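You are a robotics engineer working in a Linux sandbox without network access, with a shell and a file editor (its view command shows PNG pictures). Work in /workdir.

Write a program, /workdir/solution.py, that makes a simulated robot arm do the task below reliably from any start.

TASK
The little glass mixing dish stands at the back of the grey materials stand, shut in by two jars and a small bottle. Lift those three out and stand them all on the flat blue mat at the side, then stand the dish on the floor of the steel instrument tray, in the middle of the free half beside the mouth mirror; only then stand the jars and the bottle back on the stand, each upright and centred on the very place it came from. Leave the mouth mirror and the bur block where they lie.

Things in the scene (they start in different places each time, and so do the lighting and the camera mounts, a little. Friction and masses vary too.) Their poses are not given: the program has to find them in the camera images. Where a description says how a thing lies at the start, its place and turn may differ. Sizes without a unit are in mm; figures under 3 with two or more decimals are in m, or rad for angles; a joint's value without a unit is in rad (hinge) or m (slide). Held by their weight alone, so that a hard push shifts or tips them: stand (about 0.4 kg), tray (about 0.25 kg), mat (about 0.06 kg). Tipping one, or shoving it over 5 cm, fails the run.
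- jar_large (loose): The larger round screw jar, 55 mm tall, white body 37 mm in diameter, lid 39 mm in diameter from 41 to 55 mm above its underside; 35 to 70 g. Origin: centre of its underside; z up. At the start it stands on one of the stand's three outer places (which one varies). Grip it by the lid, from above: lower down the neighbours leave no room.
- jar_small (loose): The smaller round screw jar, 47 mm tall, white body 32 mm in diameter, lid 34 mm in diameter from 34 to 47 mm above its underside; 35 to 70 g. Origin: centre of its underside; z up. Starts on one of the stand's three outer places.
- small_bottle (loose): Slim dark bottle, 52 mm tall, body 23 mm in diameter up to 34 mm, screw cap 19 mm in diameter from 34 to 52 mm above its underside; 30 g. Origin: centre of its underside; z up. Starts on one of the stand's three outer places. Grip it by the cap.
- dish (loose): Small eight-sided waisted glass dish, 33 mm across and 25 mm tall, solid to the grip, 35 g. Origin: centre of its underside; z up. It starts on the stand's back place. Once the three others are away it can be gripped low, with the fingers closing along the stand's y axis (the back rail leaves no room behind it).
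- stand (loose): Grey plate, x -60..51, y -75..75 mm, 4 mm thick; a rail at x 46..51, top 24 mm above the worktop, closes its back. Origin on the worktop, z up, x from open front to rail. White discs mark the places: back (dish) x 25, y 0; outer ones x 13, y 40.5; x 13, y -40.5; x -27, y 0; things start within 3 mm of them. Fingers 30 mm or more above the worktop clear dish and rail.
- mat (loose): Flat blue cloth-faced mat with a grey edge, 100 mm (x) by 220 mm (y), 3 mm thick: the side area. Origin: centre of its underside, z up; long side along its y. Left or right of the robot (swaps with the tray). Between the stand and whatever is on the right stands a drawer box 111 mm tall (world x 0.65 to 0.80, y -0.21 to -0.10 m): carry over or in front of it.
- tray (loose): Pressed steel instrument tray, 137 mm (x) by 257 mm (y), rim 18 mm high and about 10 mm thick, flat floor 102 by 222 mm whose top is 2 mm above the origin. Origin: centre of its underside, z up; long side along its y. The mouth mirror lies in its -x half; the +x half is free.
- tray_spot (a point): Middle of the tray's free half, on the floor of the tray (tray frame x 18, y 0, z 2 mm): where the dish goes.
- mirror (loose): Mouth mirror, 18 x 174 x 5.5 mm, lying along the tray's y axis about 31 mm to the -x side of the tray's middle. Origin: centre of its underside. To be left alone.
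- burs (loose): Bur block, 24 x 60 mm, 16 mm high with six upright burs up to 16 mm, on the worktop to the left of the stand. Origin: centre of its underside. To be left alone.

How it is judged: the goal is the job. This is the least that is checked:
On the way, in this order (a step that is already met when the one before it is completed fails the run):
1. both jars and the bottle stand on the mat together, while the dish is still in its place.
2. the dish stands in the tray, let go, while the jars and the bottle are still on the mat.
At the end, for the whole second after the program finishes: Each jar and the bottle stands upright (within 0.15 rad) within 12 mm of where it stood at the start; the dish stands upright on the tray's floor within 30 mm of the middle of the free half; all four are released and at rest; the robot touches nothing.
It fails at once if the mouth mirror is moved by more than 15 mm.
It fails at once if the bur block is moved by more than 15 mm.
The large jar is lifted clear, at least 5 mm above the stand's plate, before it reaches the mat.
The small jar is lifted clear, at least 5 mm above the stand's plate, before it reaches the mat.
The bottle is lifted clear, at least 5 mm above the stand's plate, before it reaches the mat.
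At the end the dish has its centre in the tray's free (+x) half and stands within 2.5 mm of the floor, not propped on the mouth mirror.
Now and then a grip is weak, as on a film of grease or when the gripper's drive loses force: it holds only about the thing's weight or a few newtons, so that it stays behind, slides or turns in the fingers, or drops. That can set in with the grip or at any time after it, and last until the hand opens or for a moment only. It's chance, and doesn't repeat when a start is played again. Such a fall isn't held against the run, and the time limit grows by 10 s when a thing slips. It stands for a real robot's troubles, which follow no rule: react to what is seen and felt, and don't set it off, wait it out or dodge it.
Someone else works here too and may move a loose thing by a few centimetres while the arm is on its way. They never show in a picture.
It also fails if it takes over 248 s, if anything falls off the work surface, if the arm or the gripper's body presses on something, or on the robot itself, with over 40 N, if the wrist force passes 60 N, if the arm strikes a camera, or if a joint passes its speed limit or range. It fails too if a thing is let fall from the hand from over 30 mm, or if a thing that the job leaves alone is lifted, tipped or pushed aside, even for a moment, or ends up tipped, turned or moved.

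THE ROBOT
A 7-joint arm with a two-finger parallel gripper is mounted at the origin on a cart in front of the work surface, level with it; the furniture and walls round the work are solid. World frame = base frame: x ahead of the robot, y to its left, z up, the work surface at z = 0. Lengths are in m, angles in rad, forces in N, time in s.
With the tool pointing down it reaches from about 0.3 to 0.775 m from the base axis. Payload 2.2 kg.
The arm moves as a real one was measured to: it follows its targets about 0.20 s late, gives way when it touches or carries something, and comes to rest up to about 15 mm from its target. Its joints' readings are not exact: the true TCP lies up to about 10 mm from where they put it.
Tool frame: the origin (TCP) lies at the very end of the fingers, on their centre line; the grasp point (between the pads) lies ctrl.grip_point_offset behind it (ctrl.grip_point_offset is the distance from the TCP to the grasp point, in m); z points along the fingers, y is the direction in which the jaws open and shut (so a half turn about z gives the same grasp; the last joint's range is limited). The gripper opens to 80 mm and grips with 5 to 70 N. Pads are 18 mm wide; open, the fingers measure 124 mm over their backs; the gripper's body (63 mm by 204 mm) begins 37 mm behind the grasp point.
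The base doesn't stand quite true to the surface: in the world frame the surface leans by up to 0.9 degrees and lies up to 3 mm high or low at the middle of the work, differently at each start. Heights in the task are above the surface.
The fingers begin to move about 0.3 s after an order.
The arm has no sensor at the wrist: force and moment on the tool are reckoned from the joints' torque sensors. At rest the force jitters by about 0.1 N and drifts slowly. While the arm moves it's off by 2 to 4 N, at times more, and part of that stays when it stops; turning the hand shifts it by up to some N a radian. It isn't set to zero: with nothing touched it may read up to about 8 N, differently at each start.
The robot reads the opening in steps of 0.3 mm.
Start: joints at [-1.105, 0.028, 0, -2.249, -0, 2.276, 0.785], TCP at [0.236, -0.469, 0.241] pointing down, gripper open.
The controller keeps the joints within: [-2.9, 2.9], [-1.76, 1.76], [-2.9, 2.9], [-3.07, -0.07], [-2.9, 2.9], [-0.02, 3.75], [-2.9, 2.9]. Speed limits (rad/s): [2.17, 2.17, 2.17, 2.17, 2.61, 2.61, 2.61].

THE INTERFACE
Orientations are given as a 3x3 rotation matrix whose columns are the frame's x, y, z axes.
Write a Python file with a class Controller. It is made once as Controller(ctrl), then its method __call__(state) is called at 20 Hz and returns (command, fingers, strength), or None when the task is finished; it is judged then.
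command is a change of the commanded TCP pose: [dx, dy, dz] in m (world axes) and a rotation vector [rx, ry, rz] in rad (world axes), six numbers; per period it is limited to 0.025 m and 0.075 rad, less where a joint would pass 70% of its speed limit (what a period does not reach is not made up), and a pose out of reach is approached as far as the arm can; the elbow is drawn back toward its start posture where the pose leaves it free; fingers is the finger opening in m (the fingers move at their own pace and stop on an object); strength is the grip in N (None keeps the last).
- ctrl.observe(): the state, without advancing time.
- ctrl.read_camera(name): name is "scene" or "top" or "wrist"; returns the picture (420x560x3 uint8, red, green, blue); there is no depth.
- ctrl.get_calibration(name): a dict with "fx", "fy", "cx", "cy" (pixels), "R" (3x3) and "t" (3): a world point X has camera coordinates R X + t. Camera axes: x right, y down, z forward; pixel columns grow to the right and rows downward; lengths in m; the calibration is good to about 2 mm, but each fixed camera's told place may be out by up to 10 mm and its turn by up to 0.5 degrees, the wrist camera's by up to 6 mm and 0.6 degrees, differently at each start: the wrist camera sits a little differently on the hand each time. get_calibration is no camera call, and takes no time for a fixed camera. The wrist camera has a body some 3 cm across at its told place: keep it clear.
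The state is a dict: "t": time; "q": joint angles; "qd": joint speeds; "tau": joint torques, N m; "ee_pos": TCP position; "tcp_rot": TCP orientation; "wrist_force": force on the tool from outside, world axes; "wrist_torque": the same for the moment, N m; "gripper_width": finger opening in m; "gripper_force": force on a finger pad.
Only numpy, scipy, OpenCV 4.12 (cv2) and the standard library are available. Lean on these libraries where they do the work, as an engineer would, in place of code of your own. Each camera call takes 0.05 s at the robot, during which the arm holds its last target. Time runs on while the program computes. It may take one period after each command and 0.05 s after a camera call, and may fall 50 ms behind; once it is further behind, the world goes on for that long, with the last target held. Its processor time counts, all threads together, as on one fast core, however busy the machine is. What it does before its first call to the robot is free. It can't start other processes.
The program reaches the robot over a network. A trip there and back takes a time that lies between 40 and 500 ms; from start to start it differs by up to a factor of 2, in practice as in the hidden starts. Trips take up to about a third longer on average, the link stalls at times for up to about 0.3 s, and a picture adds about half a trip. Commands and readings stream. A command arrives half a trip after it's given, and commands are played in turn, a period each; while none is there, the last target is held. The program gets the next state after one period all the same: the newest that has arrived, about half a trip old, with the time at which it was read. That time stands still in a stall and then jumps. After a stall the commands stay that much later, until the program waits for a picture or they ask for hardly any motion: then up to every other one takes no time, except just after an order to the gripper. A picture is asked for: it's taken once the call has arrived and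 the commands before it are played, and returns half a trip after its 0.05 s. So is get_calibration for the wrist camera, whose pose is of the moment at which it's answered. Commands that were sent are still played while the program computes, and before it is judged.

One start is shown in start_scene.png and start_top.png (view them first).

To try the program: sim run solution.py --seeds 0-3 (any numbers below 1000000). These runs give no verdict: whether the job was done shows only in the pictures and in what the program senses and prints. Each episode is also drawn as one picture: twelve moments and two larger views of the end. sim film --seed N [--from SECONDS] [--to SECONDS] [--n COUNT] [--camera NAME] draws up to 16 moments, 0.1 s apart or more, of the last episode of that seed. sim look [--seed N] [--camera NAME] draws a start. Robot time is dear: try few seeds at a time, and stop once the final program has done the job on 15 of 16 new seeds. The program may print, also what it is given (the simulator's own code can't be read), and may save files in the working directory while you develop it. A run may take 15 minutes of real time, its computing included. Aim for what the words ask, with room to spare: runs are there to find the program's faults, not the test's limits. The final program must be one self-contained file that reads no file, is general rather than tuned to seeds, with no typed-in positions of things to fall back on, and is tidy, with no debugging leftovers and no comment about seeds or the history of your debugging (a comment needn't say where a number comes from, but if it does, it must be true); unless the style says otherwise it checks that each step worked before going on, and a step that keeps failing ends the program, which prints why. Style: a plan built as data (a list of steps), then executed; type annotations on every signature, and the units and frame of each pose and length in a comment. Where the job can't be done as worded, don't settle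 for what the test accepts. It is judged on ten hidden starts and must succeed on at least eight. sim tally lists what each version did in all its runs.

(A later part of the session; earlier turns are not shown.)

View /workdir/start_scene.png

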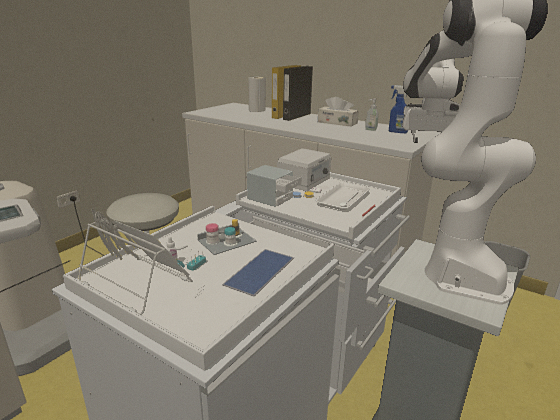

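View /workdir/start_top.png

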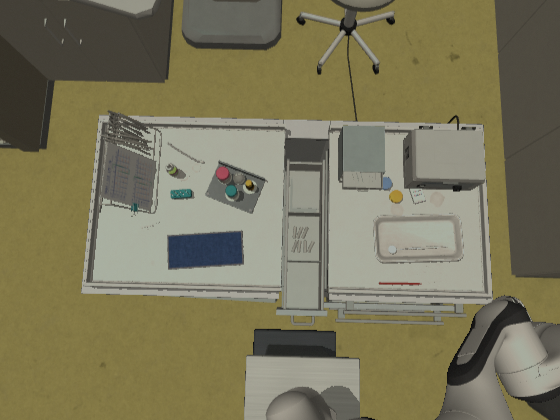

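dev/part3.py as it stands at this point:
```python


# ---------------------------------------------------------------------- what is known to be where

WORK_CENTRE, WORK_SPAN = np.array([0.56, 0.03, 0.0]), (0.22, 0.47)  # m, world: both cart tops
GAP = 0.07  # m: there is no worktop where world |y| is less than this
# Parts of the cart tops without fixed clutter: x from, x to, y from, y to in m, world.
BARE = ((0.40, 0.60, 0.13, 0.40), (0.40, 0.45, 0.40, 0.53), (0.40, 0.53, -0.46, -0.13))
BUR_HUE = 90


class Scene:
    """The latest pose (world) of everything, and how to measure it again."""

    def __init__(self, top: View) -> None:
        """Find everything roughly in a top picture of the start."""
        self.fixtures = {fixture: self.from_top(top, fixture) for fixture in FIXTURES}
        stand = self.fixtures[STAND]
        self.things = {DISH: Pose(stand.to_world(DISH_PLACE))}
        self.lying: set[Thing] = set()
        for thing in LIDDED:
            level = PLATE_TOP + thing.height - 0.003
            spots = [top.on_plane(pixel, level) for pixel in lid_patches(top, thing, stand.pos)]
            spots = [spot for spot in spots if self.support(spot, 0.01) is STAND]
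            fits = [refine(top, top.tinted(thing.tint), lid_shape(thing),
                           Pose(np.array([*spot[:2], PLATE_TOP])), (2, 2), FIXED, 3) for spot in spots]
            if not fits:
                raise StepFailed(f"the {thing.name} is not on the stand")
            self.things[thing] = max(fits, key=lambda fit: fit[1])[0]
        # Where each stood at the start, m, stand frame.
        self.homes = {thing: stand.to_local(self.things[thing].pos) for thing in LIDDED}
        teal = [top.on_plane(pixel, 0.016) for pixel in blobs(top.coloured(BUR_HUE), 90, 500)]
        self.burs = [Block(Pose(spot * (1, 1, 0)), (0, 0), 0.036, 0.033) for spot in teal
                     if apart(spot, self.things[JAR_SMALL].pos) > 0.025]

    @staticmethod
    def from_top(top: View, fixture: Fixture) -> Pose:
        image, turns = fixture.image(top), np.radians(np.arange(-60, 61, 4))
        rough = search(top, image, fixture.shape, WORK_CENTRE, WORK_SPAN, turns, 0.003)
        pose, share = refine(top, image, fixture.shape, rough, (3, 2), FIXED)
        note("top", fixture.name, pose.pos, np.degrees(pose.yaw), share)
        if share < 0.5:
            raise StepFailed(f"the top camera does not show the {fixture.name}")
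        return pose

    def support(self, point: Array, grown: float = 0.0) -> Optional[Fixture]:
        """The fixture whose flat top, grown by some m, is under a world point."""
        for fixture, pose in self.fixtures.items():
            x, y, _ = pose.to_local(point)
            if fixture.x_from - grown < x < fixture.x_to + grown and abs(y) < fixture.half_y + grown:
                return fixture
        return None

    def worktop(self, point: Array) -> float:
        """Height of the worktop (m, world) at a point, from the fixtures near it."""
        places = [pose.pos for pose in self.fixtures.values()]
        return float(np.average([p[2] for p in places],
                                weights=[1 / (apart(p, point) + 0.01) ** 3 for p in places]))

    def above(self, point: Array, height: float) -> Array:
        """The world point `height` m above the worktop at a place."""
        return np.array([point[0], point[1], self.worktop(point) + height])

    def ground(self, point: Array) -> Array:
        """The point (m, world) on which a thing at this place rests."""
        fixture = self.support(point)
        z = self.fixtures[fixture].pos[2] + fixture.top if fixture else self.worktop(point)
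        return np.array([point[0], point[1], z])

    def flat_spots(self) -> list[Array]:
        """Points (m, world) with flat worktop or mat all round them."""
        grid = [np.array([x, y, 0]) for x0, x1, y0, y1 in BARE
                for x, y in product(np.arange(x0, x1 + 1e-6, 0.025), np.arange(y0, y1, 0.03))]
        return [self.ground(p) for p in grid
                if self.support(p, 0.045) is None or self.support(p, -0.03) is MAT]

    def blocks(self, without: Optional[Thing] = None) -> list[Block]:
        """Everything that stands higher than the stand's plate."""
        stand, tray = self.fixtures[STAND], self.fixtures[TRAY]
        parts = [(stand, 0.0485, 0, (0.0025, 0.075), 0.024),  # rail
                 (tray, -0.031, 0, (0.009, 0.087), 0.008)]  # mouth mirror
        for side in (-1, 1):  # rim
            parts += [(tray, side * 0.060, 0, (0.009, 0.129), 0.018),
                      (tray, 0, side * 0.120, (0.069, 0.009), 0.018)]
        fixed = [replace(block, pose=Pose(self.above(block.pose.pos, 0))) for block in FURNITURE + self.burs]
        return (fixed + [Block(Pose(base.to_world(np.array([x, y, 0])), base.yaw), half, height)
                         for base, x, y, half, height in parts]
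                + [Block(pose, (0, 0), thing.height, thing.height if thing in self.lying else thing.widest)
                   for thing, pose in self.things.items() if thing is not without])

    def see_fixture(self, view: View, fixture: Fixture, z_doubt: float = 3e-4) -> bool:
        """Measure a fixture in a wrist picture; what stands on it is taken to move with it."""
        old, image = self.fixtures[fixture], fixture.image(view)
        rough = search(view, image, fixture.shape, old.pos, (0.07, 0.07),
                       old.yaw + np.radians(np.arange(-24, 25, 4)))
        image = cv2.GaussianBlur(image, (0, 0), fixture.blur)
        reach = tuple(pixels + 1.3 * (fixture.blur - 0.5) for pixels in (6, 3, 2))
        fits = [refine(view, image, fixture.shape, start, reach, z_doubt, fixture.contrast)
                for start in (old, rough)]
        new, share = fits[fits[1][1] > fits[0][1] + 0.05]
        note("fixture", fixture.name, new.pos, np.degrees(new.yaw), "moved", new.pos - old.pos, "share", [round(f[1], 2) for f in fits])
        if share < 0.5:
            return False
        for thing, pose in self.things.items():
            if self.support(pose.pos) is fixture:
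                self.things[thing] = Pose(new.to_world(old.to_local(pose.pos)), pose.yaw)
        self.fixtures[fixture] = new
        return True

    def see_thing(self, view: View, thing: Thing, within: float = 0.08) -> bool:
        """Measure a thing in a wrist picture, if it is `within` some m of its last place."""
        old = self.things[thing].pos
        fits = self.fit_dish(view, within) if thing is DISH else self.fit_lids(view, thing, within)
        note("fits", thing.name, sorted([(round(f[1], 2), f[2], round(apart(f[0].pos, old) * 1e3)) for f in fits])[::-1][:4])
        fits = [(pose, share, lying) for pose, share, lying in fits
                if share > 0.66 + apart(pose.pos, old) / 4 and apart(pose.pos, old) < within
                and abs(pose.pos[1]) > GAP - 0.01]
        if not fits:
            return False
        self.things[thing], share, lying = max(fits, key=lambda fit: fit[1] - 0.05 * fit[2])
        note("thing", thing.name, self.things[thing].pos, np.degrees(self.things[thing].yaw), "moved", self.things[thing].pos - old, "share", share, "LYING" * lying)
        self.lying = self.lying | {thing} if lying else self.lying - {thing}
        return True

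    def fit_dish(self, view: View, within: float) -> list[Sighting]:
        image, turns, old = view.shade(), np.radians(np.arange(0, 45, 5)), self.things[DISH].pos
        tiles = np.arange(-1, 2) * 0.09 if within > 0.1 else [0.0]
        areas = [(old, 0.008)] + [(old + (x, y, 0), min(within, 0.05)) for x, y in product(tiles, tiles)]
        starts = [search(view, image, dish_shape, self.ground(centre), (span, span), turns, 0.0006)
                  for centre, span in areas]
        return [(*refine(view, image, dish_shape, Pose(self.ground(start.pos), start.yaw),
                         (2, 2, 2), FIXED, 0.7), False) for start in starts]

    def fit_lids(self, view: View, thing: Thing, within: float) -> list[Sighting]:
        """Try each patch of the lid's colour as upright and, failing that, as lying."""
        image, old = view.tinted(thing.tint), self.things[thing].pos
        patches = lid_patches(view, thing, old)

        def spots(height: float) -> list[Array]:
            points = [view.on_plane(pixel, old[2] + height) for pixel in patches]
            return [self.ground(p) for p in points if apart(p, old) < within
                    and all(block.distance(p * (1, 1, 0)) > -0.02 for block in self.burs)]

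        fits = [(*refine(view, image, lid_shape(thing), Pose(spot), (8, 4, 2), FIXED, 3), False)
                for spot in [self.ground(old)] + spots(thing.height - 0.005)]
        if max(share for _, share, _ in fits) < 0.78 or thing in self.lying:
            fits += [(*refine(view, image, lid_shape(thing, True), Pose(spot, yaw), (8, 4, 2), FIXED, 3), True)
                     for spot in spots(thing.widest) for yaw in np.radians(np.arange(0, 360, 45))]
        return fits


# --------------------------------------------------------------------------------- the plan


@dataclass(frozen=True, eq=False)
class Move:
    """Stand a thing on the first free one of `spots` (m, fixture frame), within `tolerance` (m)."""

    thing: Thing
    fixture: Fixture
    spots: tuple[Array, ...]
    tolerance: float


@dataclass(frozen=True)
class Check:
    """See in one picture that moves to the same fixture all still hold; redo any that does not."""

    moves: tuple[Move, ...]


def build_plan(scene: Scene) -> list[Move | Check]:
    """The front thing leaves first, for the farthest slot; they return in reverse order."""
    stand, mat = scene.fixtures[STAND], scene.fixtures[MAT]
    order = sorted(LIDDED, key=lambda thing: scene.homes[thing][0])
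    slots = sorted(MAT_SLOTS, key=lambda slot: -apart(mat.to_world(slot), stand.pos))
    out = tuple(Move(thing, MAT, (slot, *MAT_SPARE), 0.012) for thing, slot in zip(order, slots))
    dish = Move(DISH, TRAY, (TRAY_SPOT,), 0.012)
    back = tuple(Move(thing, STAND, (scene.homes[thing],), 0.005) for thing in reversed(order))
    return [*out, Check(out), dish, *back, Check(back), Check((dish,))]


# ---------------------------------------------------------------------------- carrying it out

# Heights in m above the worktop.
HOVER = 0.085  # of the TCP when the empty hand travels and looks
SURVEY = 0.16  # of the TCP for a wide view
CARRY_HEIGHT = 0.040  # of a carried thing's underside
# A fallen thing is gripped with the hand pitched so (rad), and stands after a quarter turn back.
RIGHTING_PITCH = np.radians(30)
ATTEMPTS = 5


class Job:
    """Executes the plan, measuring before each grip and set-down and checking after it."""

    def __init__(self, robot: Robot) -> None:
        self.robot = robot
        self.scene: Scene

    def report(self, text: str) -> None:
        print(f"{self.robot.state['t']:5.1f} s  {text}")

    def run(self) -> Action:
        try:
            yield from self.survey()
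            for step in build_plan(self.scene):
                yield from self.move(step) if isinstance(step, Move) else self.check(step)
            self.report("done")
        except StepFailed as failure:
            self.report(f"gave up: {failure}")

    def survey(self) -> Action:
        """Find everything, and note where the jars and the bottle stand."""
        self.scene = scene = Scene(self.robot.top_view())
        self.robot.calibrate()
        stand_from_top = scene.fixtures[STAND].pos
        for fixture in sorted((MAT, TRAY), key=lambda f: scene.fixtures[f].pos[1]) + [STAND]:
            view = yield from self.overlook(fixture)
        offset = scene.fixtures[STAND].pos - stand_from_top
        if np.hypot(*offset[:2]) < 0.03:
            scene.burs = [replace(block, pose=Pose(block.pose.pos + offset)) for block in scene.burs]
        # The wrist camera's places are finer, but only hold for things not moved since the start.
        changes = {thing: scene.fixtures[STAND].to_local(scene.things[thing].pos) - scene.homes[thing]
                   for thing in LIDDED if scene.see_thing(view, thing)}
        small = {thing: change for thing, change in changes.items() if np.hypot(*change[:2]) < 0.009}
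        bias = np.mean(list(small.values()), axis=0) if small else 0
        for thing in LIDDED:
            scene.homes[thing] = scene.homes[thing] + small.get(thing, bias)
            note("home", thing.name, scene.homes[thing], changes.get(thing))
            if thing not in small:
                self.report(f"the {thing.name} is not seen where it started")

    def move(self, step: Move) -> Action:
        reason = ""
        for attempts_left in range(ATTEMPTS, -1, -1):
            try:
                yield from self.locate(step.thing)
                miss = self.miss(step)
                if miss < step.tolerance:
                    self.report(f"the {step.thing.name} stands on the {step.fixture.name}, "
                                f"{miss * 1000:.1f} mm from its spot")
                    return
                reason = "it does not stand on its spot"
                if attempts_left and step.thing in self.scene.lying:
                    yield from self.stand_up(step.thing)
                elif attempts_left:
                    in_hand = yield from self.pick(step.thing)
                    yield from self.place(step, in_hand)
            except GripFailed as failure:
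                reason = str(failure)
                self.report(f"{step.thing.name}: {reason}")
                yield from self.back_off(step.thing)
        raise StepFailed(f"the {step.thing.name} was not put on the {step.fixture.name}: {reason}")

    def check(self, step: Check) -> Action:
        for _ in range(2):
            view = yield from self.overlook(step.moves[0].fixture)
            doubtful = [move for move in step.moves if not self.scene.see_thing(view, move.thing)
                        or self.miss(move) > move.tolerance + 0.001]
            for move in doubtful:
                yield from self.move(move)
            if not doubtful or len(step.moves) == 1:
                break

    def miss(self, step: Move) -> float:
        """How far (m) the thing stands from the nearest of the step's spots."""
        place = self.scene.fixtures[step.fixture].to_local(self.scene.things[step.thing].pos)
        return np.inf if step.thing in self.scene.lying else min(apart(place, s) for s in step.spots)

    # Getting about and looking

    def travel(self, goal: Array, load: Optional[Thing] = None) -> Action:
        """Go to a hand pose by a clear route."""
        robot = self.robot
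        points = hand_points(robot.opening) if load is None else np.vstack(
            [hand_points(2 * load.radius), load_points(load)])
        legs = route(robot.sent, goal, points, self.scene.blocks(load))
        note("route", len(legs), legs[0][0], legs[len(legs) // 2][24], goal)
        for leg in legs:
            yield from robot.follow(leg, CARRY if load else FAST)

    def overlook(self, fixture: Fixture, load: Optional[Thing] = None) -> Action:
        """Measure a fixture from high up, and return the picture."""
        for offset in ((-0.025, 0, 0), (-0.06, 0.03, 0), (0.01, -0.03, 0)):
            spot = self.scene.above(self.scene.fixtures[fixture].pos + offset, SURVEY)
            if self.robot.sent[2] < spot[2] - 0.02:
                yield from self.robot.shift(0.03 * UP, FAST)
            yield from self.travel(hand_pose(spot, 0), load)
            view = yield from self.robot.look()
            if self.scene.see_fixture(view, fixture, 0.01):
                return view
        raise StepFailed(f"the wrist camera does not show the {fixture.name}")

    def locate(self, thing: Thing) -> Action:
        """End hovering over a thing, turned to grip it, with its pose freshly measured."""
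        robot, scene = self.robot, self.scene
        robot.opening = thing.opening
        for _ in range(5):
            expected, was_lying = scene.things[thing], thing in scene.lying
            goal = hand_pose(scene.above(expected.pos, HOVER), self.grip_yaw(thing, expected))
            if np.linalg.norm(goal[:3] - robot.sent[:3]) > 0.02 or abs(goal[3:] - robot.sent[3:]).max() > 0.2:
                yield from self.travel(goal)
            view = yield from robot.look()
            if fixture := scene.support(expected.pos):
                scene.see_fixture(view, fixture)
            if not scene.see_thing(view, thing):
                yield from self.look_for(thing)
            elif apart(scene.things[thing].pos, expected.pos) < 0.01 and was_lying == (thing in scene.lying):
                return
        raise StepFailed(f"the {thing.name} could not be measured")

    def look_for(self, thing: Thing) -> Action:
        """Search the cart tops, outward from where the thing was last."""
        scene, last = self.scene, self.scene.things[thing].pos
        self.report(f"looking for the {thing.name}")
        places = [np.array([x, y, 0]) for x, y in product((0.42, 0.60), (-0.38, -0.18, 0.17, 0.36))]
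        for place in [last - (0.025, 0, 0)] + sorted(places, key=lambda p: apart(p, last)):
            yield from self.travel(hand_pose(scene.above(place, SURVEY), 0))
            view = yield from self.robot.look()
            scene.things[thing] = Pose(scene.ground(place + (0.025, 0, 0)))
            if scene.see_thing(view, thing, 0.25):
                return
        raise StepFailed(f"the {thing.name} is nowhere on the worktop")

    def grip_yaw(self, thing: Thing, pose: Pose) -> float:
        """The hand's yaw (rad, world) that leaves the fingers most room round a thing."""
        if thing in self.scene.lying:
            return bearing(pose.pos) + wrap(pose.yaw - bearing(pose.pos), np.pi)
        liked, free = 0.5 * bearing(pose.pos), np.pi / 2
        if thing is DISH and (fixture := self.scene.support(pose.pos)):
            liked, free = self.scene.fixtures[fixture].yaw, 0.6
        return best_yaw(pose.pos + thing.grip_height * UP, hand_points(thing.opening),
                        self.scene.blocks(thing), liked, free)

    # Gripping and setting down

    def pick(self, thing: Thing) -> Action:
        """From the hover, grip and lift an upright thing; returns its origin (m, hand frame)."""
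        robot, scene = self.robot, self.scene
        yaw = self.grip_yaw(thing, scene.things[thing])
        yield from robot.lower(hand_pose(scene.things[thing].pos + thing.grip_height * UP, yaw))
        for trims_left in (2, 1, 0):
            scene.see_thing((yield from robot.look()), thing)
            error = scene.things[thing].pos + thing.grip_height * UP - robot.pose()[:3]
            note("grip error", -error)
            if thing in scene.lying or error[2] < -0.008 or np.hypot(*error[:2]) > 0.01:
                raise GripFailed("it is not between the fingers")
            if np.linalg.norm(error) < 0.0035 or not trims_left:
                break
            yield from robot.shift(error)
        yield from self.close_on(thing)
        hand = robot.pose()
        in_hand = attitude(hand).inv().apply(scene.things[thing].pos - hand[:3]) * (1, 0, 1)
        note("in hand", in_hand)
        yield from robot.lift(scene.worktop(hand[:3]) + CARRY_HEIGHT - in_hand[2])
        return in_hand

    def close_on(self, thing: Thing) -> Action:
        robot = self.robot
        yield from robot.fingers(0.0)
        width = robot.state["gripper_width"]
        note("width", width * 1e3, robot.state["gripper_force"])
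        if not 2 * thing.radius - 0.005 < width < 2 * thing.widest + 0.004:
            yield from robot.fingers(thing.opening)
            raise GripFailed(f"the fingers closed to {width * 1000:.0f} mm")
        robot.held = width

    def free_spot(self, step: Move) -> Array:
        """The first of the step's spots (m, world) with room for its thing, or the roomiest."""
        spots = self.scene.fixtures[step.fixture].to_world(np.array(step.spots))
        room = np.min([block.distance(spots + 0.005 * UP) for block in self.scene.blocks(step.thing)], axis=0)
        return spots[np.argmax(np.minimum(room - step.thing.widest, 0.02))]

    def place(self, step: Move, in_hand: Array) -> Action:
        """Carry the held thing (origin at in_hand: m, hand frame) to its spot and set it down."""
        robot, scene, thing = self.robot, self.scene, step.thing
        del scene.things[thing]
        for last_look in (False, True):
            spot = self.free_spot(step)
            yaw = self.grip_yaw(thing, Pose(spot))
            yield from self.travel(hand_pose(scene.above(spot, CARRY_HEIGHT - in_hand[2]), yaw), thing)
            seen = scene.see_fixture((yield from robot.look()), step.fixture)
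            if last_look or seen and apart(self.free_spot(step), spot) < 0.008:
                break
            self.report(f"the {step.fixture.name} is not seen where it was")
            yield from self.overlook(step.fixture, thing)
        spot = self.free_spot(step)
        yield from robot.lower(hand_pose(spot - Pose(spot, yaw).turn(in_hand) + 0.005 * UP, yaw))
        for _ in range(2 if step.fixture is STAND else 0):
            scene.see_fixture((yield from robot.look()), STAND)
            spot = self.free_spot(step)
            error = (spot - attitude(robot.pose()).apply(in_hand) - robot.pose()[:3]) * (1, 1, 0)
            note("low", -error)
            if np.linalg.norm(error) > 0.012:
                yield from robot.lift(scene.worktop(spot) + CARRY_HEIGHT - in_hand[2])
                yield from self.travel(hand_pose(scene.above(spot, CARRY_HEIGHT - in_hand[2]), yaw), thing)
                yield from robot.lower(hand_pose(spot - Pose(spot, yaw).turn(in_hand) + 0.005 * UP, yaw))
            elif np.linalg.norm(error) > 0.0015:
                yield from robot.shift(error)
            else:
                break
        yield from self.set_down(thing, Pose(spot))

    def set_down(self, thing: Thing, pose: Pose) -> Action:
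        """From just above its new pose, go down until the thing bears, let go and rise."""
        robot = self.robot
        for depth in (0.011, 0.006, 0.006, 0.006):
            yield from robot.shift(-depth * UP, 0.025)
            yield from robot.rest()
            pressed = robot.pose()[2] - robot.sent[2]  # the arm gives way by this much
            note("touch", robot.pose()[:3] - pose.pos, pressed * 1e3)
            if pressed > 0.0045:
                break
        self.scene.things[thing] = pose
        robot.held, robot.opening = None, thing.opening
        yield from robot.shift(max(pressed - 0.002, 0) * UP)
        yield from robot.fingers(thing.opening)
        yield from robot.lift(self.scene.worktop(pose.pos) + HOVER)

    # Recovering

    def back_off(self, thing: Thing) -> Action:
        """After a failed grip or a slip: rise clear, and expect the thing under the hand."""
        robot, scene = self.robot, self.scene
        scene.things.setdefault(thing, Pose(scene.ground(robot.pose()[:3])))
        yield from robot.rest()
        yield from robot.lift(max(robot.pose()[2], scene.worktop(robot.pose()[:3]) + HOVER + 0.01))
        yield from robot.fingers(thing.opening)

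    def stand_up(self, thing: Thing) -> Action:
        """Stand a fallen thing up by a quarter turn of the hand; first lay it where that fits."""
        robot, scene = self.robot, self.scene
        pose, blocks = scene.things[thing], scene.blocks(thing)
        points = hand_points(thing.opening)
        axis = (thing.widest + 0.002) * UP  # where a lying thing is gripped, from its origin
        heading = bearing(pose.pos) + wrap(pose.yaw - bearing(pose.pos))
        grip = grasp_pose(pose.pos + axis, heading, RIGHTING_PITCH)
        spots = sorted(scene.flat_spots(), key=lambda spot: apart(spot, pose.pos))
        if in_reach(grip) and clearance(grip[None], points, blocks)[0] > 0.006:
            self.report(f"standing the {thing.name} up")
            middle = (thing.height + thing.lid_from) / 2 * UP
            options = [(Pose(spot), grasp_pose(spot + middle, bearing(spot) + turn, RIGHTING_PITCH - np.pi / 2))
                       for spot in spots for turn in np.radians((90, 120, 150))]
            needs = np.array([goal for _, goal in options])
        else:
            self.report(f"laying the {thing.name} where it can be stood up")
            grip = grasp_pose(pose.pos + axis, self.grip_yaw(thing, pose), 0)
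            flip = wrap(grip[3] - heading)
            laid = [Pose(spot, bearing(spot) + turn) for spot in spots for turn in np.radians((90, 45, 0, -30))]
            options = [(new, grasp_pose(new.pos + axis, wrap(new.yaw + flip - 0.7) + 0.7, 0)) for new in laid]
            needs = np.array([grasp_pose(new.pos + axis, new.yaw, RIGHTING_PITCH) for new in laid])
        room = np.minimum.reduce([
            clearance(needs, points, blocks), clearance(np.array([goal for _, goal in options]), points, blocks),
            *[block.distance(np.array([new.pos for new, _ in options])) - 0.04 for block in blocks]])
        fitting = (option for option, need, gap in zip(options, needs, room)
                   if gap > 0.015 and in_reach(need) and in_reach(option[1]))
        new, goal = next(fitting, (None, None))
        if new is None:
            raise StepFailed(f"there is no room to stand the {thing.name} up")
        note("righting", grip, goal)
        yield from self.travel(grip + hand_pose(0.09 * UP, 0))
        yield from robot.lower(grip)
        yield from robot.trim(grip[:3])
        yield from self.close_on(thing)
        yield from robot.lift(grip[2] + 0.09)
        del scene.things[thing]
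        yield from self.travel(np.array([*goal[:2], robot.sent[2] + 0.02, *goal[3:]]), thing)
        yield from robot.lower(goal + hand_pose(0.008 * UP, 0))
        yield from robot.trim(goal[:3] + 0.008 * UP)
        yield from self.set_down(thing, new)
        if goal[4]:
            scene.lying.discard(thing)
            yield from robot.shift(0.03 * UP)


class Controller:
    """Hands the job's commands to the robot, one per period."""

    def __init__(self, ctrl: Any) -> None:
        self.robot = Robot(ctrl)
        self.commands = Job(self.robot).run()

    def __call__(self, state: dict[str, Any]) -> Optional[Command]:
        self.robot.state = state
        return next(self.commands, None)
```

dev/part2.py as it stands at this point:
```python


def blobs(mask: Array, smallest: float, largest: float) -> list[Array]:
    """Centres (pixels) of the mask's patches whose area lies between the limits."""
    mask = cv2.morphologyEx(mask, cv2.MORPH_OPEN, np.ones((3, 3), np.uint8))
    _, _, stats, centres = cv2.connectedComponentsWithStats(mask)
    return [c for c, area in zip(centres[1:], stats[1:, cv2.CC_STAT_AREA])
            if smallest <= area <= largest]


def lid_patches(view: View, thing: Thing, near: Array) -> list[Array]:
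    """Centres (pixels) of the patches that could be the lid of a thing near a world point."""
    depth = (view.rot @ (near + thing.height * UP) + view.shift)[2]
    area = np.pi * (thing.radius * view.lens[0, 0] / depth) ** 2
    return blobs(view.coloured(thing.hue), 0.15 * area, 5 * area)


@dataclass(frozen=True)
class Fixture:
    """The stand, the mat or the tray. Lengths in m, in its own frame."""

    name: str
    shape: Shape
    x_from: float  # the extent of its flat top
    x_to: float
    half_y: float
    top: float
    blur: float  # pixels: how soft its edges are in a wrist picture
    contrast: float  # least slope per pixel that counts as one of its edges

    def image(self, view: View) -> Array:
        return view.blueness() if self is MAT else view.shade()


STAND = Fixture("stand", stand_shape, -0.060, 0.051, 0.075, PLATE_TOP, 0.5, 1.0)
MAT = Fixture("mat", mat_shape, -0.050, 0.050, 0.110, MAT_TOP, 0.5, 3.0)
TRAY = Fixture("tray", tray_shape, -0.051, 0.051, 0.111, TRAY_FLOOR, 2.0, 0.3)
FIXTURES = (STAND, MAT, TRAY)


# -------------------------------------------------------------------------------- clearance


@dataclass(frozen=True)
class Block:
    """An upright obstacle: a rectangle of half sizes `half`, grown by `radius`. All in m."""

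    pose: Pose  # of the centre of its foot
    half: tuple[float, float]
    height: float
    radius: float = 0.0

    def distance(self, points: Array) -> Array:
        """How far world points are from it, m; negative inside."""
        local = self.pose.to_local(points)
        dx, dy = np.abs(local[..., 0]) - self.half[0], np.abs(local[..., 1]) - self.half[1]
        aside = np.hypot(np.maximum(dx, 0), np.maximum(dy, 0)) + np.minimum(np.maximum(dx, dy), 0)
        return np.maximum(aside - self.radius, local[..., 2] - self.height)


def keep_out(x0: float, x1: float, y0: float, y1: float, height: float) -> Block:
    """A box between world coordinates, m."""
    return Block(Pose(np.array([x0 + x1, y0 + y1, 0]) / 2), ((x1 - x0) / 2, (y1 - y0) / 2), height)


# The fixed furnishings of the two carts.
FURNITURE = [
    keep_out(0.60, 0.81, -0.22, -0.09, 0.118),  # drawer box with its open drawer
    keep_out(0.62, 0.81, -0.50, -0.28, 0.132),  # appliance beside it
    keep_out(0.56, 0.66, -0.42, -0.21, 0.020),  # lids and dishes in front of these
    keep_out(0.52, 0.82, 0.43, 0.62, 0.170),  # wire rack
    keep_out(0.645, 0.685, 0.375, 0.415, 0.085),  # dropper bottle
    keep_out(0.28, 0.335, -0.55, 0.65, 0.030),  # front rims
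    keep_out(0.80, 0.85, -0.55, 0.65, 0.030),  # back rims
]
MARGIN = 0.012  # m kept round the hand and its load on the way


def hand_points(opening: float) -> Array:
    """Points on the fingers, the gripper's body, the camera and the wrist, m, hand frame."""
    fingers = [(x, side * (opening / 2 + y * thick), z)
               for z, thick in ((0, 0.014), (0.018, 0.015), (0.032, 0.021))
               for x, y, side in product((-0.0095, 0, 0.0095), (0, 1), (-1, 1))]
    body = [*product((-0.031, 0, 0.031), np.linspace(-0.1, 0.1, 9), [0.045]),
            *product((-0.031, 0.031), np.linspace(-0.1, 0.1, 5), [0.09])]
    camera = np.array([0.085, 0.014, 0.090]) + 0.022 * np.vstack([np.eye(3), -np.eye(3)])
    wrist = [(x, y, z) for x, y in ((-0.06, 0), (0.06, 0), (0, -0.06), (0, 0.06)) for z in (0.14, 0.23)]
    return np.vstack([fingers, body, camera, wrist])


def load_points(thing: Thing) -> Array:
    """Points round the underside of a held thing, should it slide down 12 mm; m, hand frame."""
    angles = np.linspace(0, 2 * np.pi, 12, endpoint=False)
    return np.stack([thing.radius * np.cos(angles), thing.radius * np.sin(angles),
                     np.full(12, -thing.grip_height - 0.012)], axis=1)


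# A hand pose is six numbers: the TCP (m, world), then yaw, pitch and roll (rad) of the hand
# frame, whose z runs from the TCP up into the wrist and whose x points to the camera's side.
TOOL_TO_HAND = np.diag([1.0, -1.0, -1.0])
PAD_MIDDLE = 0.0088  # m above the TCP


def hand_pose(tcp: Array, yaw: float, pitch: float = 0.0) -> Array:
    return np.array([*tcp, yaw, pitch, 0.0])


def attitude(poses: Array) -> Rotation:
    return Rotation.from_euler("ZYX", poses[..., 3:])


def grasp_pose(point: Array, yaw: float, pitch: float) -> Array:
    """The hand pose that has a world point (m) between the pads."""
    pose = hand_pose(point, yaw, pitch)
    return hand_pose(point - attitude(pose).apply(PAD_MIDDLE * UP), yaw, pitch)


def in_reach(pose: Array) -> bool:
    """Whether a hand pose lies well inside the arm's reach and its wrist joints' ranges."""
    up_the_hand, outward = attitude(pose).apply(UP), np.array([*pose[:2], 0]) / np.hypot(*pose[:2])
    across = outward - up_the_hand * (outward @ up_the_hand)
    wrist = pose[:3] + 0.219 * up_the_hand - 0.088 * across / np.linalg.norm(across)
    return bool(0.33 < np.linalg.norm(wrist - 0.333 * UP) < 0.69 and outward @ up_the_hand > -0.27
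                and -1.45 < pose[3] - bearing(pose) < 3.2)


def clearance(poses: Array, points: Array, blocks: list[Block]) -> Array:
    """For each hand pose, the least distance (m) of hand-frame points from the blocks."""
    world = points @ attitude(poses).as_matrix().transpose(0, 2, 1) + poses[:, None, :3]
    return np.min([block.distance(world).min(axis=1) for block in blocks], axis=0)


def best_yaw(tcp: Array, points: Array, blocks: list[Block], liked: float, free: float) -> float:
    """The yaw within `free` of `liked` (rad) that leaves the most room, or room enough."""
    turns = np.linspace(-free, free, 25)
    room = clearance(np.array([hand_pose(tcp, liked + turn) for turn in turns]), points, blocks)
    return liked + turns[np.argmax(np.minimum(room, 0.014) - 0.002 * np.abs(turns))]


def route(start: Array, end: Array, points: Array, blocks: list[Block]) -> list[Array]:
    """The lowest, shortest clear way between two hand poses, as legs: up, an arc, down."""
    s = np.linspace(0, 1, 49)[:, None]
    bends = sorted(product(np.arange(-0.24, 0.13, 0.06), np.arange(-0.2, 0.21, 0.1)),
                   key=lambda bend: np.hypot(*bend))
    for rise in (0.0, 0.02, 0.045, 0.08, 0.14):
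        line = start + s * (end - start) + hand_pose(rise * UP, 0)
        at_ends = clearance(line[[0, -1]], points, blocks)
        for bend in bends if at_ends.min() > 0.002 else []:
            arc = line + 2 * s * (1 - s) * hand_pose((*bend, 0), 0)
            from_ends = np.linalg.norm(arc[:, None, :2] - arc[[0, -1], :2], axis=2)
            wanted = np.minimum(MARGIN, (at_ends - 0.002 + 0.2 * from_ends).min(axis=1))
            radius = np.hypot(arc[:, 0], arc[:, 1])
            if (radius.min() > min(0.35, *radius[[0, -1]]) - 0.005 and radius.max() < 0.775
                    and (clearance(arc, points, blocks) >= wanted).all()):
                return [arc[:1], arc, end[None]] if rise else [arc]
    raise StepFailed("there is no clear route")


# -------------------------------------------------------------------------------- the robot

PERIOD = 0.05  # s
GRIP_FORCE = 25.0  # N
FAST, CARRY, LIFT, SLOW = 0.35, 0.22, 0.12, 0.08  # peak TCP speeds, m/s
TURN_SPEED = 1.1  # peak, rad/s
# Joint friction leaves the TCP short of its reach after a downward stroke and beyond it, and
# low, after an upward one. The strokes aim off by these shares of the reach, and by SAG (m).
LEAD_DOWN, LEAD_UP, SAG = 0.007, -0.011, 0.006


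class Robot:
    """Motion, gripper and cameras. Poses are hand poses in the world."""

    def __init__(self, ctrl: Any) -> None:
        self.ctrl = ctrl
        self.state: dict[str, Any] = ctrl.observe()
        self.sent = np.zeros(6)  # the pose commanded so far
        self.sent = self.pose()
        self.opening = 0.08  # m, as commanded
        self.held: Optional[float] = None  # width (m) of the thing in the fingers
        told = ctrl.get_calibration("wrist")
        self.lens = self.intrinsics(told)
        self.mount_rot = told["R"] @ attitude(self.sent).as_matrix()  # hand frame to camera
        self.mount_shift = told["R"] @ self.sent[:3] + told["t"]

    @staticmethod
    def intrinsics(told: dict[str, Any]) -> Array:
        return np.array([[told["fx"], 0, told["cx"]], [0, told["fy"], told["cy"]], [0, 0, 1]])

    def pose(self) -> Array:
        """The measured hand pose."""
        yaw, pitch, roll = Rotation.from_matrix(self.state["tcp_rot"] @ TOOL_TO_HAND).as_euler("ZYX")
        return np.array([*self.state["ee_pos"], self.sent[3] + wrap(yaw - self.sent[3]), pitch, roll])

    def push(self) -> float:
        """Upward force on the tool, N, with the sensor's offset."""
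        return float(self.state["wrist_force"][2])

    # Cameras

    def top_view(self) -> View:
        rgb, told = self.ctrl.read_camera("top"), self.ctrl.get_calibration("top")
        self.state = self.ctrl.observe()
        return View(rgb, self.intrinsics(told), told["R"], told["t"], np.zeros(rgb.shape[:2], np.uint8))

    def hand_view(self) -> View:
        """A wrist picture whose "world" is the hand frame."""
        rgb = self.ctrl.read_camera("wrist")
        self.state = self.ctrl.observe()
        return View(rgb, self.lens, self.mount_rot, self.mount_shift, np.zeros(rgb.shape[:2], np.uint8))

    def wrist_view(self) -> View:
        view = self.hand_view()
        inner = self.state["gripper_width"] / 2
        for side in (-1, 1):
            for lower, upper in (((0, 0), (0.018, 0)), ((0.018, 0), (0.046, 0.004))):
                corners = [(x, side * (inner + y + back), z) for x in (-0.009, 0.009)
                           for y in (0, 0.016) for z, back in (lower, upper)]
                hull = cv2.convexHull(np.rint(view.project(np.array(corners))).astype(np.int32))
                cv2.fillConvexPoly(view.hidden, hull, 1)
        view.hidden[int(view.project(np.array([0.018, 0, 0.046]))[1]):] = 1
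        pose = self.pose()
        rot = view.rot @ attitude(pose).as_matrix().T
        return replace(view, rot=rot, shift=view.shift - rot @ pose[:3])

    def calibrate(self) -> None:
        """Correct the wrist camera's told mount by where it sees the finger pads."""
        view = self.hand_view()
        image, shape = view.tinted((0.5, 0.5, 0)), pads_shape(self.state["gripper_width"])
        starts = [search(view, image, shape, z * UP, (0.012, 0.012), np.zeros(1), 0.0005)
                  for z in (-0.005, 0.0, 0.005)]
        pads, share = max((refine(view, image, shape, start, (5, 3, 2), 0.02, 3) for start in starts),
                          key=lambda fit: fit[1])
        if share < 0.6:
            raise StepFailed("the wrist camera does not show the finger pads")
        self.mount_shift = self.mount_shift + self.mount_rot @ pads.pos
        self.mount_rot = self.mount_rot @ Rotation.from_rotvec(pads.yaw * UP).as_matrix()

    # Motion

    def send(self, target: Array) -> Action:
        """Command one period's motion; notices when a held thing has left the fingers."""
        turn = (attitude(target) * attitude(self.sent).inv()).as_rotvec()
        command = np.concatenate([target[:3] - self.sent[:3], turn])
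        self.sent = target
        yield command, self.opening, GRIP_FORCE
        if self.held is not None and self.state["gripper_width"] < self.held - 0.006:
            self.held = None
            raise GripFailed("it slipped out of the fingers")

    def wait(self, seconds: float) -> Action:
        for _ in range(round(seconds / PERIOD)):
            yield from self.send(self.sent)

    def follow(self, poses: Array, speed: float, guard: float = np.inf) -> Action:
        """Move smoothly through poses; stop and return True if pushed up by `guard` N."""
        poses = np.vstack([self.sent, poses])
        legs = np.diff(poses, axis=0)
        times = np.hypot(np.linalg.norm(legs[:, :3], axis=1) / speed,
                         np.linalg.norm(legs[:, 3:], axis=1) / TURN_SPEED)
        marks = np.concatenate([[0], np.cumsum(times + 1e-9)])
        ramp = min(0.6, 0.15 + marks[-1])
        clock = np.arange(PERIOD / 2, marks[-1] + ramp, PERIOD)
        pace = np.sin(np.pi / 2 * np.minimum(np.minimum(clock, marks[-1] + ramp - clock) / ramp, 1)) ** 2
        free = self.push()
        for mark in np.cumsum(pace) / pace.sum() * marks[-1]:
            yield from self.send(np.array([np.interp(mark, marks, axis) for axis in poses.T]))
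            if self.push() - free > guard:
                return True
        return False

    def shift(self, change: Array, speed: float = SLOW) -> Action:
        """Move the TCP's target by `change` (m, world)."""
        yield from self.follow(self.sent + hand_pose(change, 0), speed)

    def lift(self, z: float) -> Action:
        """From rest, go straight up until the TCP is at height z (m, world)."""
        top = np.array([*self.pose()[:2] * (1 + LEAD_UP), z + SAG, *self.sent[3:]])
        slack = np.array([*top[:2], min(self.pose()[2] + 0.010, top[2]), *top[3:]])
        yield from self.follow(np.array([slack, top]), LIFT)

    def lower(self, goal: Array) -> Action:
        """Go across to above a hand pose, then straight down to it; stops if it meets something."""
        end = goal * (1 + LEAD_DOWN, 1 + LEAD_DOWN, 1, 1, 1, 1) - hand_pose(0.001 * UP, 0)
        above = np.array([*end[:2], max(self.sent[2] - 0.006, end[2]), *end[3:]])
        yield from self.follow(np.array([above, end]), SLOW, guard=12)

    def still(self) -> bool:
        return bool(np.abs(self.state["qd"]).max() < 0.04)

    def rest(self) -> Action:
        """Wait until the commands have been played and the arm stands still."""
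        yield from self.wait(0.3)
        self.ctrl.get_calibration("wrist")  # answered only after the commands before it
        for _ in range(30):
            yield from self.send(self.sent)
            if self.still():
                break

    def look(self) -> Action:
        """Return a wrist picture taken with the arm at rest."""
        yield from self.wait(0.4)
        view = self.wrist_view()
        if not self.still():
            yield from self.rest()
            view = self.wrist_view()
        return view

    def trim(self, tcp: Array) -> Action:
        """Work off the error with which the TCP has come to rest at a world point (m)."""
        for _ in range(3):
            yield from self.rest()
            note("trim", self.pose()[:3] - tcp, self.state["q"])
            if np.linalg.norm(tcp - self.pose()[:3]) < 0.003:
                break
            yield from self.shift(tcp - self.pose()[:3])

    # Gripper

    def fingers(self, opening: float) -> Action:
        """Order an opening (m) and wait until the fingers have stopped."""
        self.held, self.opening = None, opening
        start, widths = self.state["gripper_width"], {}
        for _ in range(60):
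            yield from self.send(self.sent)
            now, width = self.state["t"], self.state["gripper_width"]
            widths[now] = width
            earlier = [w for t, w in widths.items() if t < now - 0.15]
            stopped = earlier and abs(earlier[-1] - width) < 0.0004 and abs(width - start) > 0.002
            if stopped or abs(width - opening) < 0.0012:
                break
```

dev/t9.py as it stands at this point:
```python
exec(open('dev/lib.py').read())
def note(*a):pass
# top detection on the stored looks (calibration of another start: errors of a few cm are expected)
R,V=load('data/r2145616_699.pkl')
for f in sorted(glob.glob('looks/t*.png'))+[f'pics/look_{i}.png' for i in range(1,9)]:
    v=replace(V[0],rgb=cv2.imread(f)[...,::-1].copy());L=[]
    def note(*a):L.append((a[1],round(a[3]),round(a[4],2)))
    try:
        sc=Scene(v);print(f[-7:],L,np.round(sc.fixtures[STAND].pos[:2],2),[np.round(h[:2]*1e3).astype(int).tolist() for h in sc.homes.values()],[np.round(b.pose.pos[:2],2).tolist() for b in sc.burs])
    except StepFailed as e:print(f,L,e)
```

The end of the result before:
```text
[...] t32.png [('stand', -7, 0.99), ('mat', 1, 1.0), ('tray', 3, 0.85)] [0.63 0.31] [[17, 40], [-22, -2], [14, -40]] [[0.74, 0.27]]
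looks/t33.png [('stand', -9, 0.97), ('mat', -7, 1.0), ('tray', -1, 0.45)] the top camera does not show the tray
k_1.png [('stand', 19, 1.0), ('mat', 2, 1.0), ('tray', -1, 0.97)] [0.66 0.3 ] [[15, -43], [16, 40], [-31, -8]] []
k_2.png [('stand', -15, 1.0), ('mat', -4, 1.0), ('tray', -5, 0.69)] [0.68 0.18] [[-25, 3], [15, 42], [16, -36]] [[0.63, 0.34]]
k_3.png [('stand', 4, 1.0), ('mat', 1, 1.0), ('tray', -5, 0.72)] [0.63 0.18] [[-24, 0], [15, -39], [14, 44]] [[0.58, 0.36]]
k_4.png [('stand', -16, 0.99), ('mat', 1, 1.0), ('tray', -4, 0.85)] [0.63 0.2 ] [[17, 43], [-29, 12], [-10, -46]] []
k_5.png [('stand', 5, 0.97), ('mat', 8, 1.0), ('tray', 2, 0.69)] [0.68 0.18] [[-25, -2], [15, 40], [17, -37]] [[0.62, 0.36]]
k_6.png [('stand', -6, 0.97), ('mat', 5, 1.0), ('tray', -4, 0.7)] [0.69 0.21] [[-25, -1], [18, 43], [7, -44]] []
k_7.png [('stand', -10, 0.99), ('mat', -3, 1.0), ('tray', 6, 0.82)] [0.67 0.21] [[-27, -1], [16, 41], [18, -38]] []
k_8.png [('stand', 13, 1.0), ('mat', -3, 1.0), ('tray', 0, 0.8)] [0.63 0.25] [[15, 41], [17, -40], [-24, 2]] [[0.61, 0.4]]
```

```bash
cd /workdir; python3 - <<'E'
s=open('dev/part3.py').read()
s=s.replace("        if share < 0.5:\n            raise StepFailed(f\"the top","        if share < 0.3:\n            raise StepFailed(f\"the top")
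s=s.replace("blobs(top.coloured(BUR_HUE), 90, 500)]","blobs(top.coloured(BUR_HUE), 70, 500)]").replace("(0, 0), 0.036, 0.033)","(0, 0), 0.036, 0.036)")
open('dev/part3.py','w').write(s)
s=open('dev/part2.py').read()
s=s.replace("    mask = cv2.morphologyEx(mask, cv2.MORPH_OPEN, np.ones((3, 3), np.uint8))","    for step in (cv2.MORPH_CLOSE, cv2.MORPH_OPEN):\n        mask = cv2.morphologyEx(mask, step, np.ones((3, 3), np.uint8))")
open('dev/part2.py','w').write(s)
E
python3 dev/t9.py | awk -F'\\]\\] ' '{printf "%s %s | ", substr($1,1,3), $NF}'; cat > dev/t10.py <<'E'
exec(open('dev/lib.py').read())
for f in sys.argv[1:]:
    R,V=load(f);sc=Scene(V[0])
    for i in (1,2,3,4):
        for F in FIXTURES:
            if apart(V[i].eye,sc.fixtures[F].pos)<.09:sc.see_fixture(V[i],F,.01)
    for i,v in enumerate(V[1:],1):
        if v.eye[2]<.16:continue
        c=v.on_plane((280,170),0)
        for th in LIDDED+(DISH,):
            sc.things[th]=Pose(sc.ground(c));sc.lying={th};t=time.process_time()
            fits=sc.fit_dish(v,.25) if th is DISH else sc.fit_lids(v,th,.25)
            up=[x for x in fits if x[1]>.66 and not x[2]]
            bad=[(round(x[1],2),x[2],np.round(x[0].pos[:2],2).tolist()) for x in fits if x[1]>.6 and (x[2] or sc.support(x[0].pos) is None or x[1]<.75) and not any(apart(u[0].pos,x[0].pos)<.04 and u[1]>x[1]+.05 for u in up)]
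            if bad:print(f[-7:-4],i,th.name,sorted(bad)[::-1][:3],round(time.process_time()-t,2))
E
python3 dev/t10.py data/r2145616_699.pkl data/r2145596_318.pkl data/r2143574_906.pkl
```

```text
t10 [[0.59, 0.38]] | t11 [[0.6, 0.36]] | t12 [[0.63, 0.37]] | t13 [[0.61, 0.34]] | t14 [[0.57, 0.34]] | t15 [[0.61, 0.38]] | t16 [[0.64, 0.35]] | t17 [[0.62, 0.39]] | t18 [[0.61, 0.34]] | t19 [[0.59, 0.39]] | t20 [[0.6, 0.37]] | t21 [[0.61, 0.38]] | t22 [[0.6, 0.38]] | t23 [[0.6, 0.41]] | t24 [[0.61, 0.38]] | t25 [[0.57, 0.38]] | t26 [[0.63, 0.36]] | t27 [[0.61, 0.4]] | t28 [[0.59, 0.37]] | t29 [[0.59, 0.35]] | t30 [[0.65, 0.33]] | t31 [[0.62, 0.38]] | t32 [[0.74, 0.26]] | t33 [[0.56, 0.35]] | k_1 [[0.51, 0.55]] | k_2 [[0.63, 0.35]] | k_3 [[0.58, 0.36]] | k_4 [[0.53, 0.39]] | k_5 [[0.62, 0.36]] | k_6 [[0.62, 0.39]] | k_7 [[0.63, 0.38]] | k_8 [[0.61, 0.39]] | 699 2 dish [(0.62, False, [0.45, 0.24])] 0.47
699 3 dish [(0.63, False, [0.45, 0.24])] 0.49
699 4 small jar [(0.67, True, [0.63, 0.33])] 0.19
699 4 dish [(0.71, False, [0.67, 0.14])] 0.47
699 5 small jar [(0.65, True, [0.63, 0.33])] 0.15
699 12 dish [(0.61, False, [0.48, 0.25])] 0.43
699 14 dish [(0.71, False, [0.67, 0.14]), (0.71, False, [0.67, 0.14])] 0.43
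699 18 dish [(0.73, False, [0.66, 0.14])] 0.43
699 21 bottle [(0.61, True, [0.61, -0.28])] 0.09
699 33 bottle [(0.68, True, [0.61, 0.08])] 0.13
699 39 small jar [(0.67, True, [0.63, 0.32])] 0.17
318 2 small jar [(0.62, True, [0.49, 0.51])] 0.08
318 3 small jar [(0.66, True, [0.49, 0.51])] 0.08
318 8 small jar [(0.64, True, [0.49, 0.51])] 0.08
318 13 bottle [(0.67, True, [0.44, 0.37]), (0.61, True, [0.44, 0.37])] 0.07
318 13 dish [(0.68, False, [0.66, 0.28]), (0.68, False, [0.66, 0.28])] 0.41
318 21 bottle [(0.76, False, [0.61, -0.28])] 0.08
318 22 large jar [(0.8, True, [0.43, 0.34]), (0.65, True, [0.43, 0.34])] 0.08
318 22 bottle [(0.67, False, [0.44, 0.37])] 0.26
318 24 bottle [(0.82, True, [0.44, 0.37]), (0.77, True, [0.44, 0.37]), (0.76, True, [0.44, 0.37])] 0.08
318 27 bottle [(0.67, True, [0.44, 0.38])] 0.08
318 28 bottle [(0.82, True, [0.44, 0.38]), (0.74, True, [0.44, 0.38]), (0.72, True, [0.44, 0.38])] 0.21
318 34 small jar [(0.66, True, [0.49, 0.51])] 0.08
906 31 small jar [(0.7, False, [0.45, 0.31]), (0.68, True, [0.44, 0.34]), (0.66, True, [0.44, 0.34])] 0.11
906 31 bottle [(0.82, True, [0.44, 0.26]), (0.62, True, [0.44, 0.26])] 0.2
906 47 small jar [(0.62, True, [0.56, 0.34])] 0.1
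906 62 small jar [(0.62, True, [0.55, 0.35])] 0.11
906 62 bottle [(0.87, True, [0.62, 0.11]), (0.83, True, [0.62, 0.11]), (0.8, True, [0.61, 0.11])] 0.13
```

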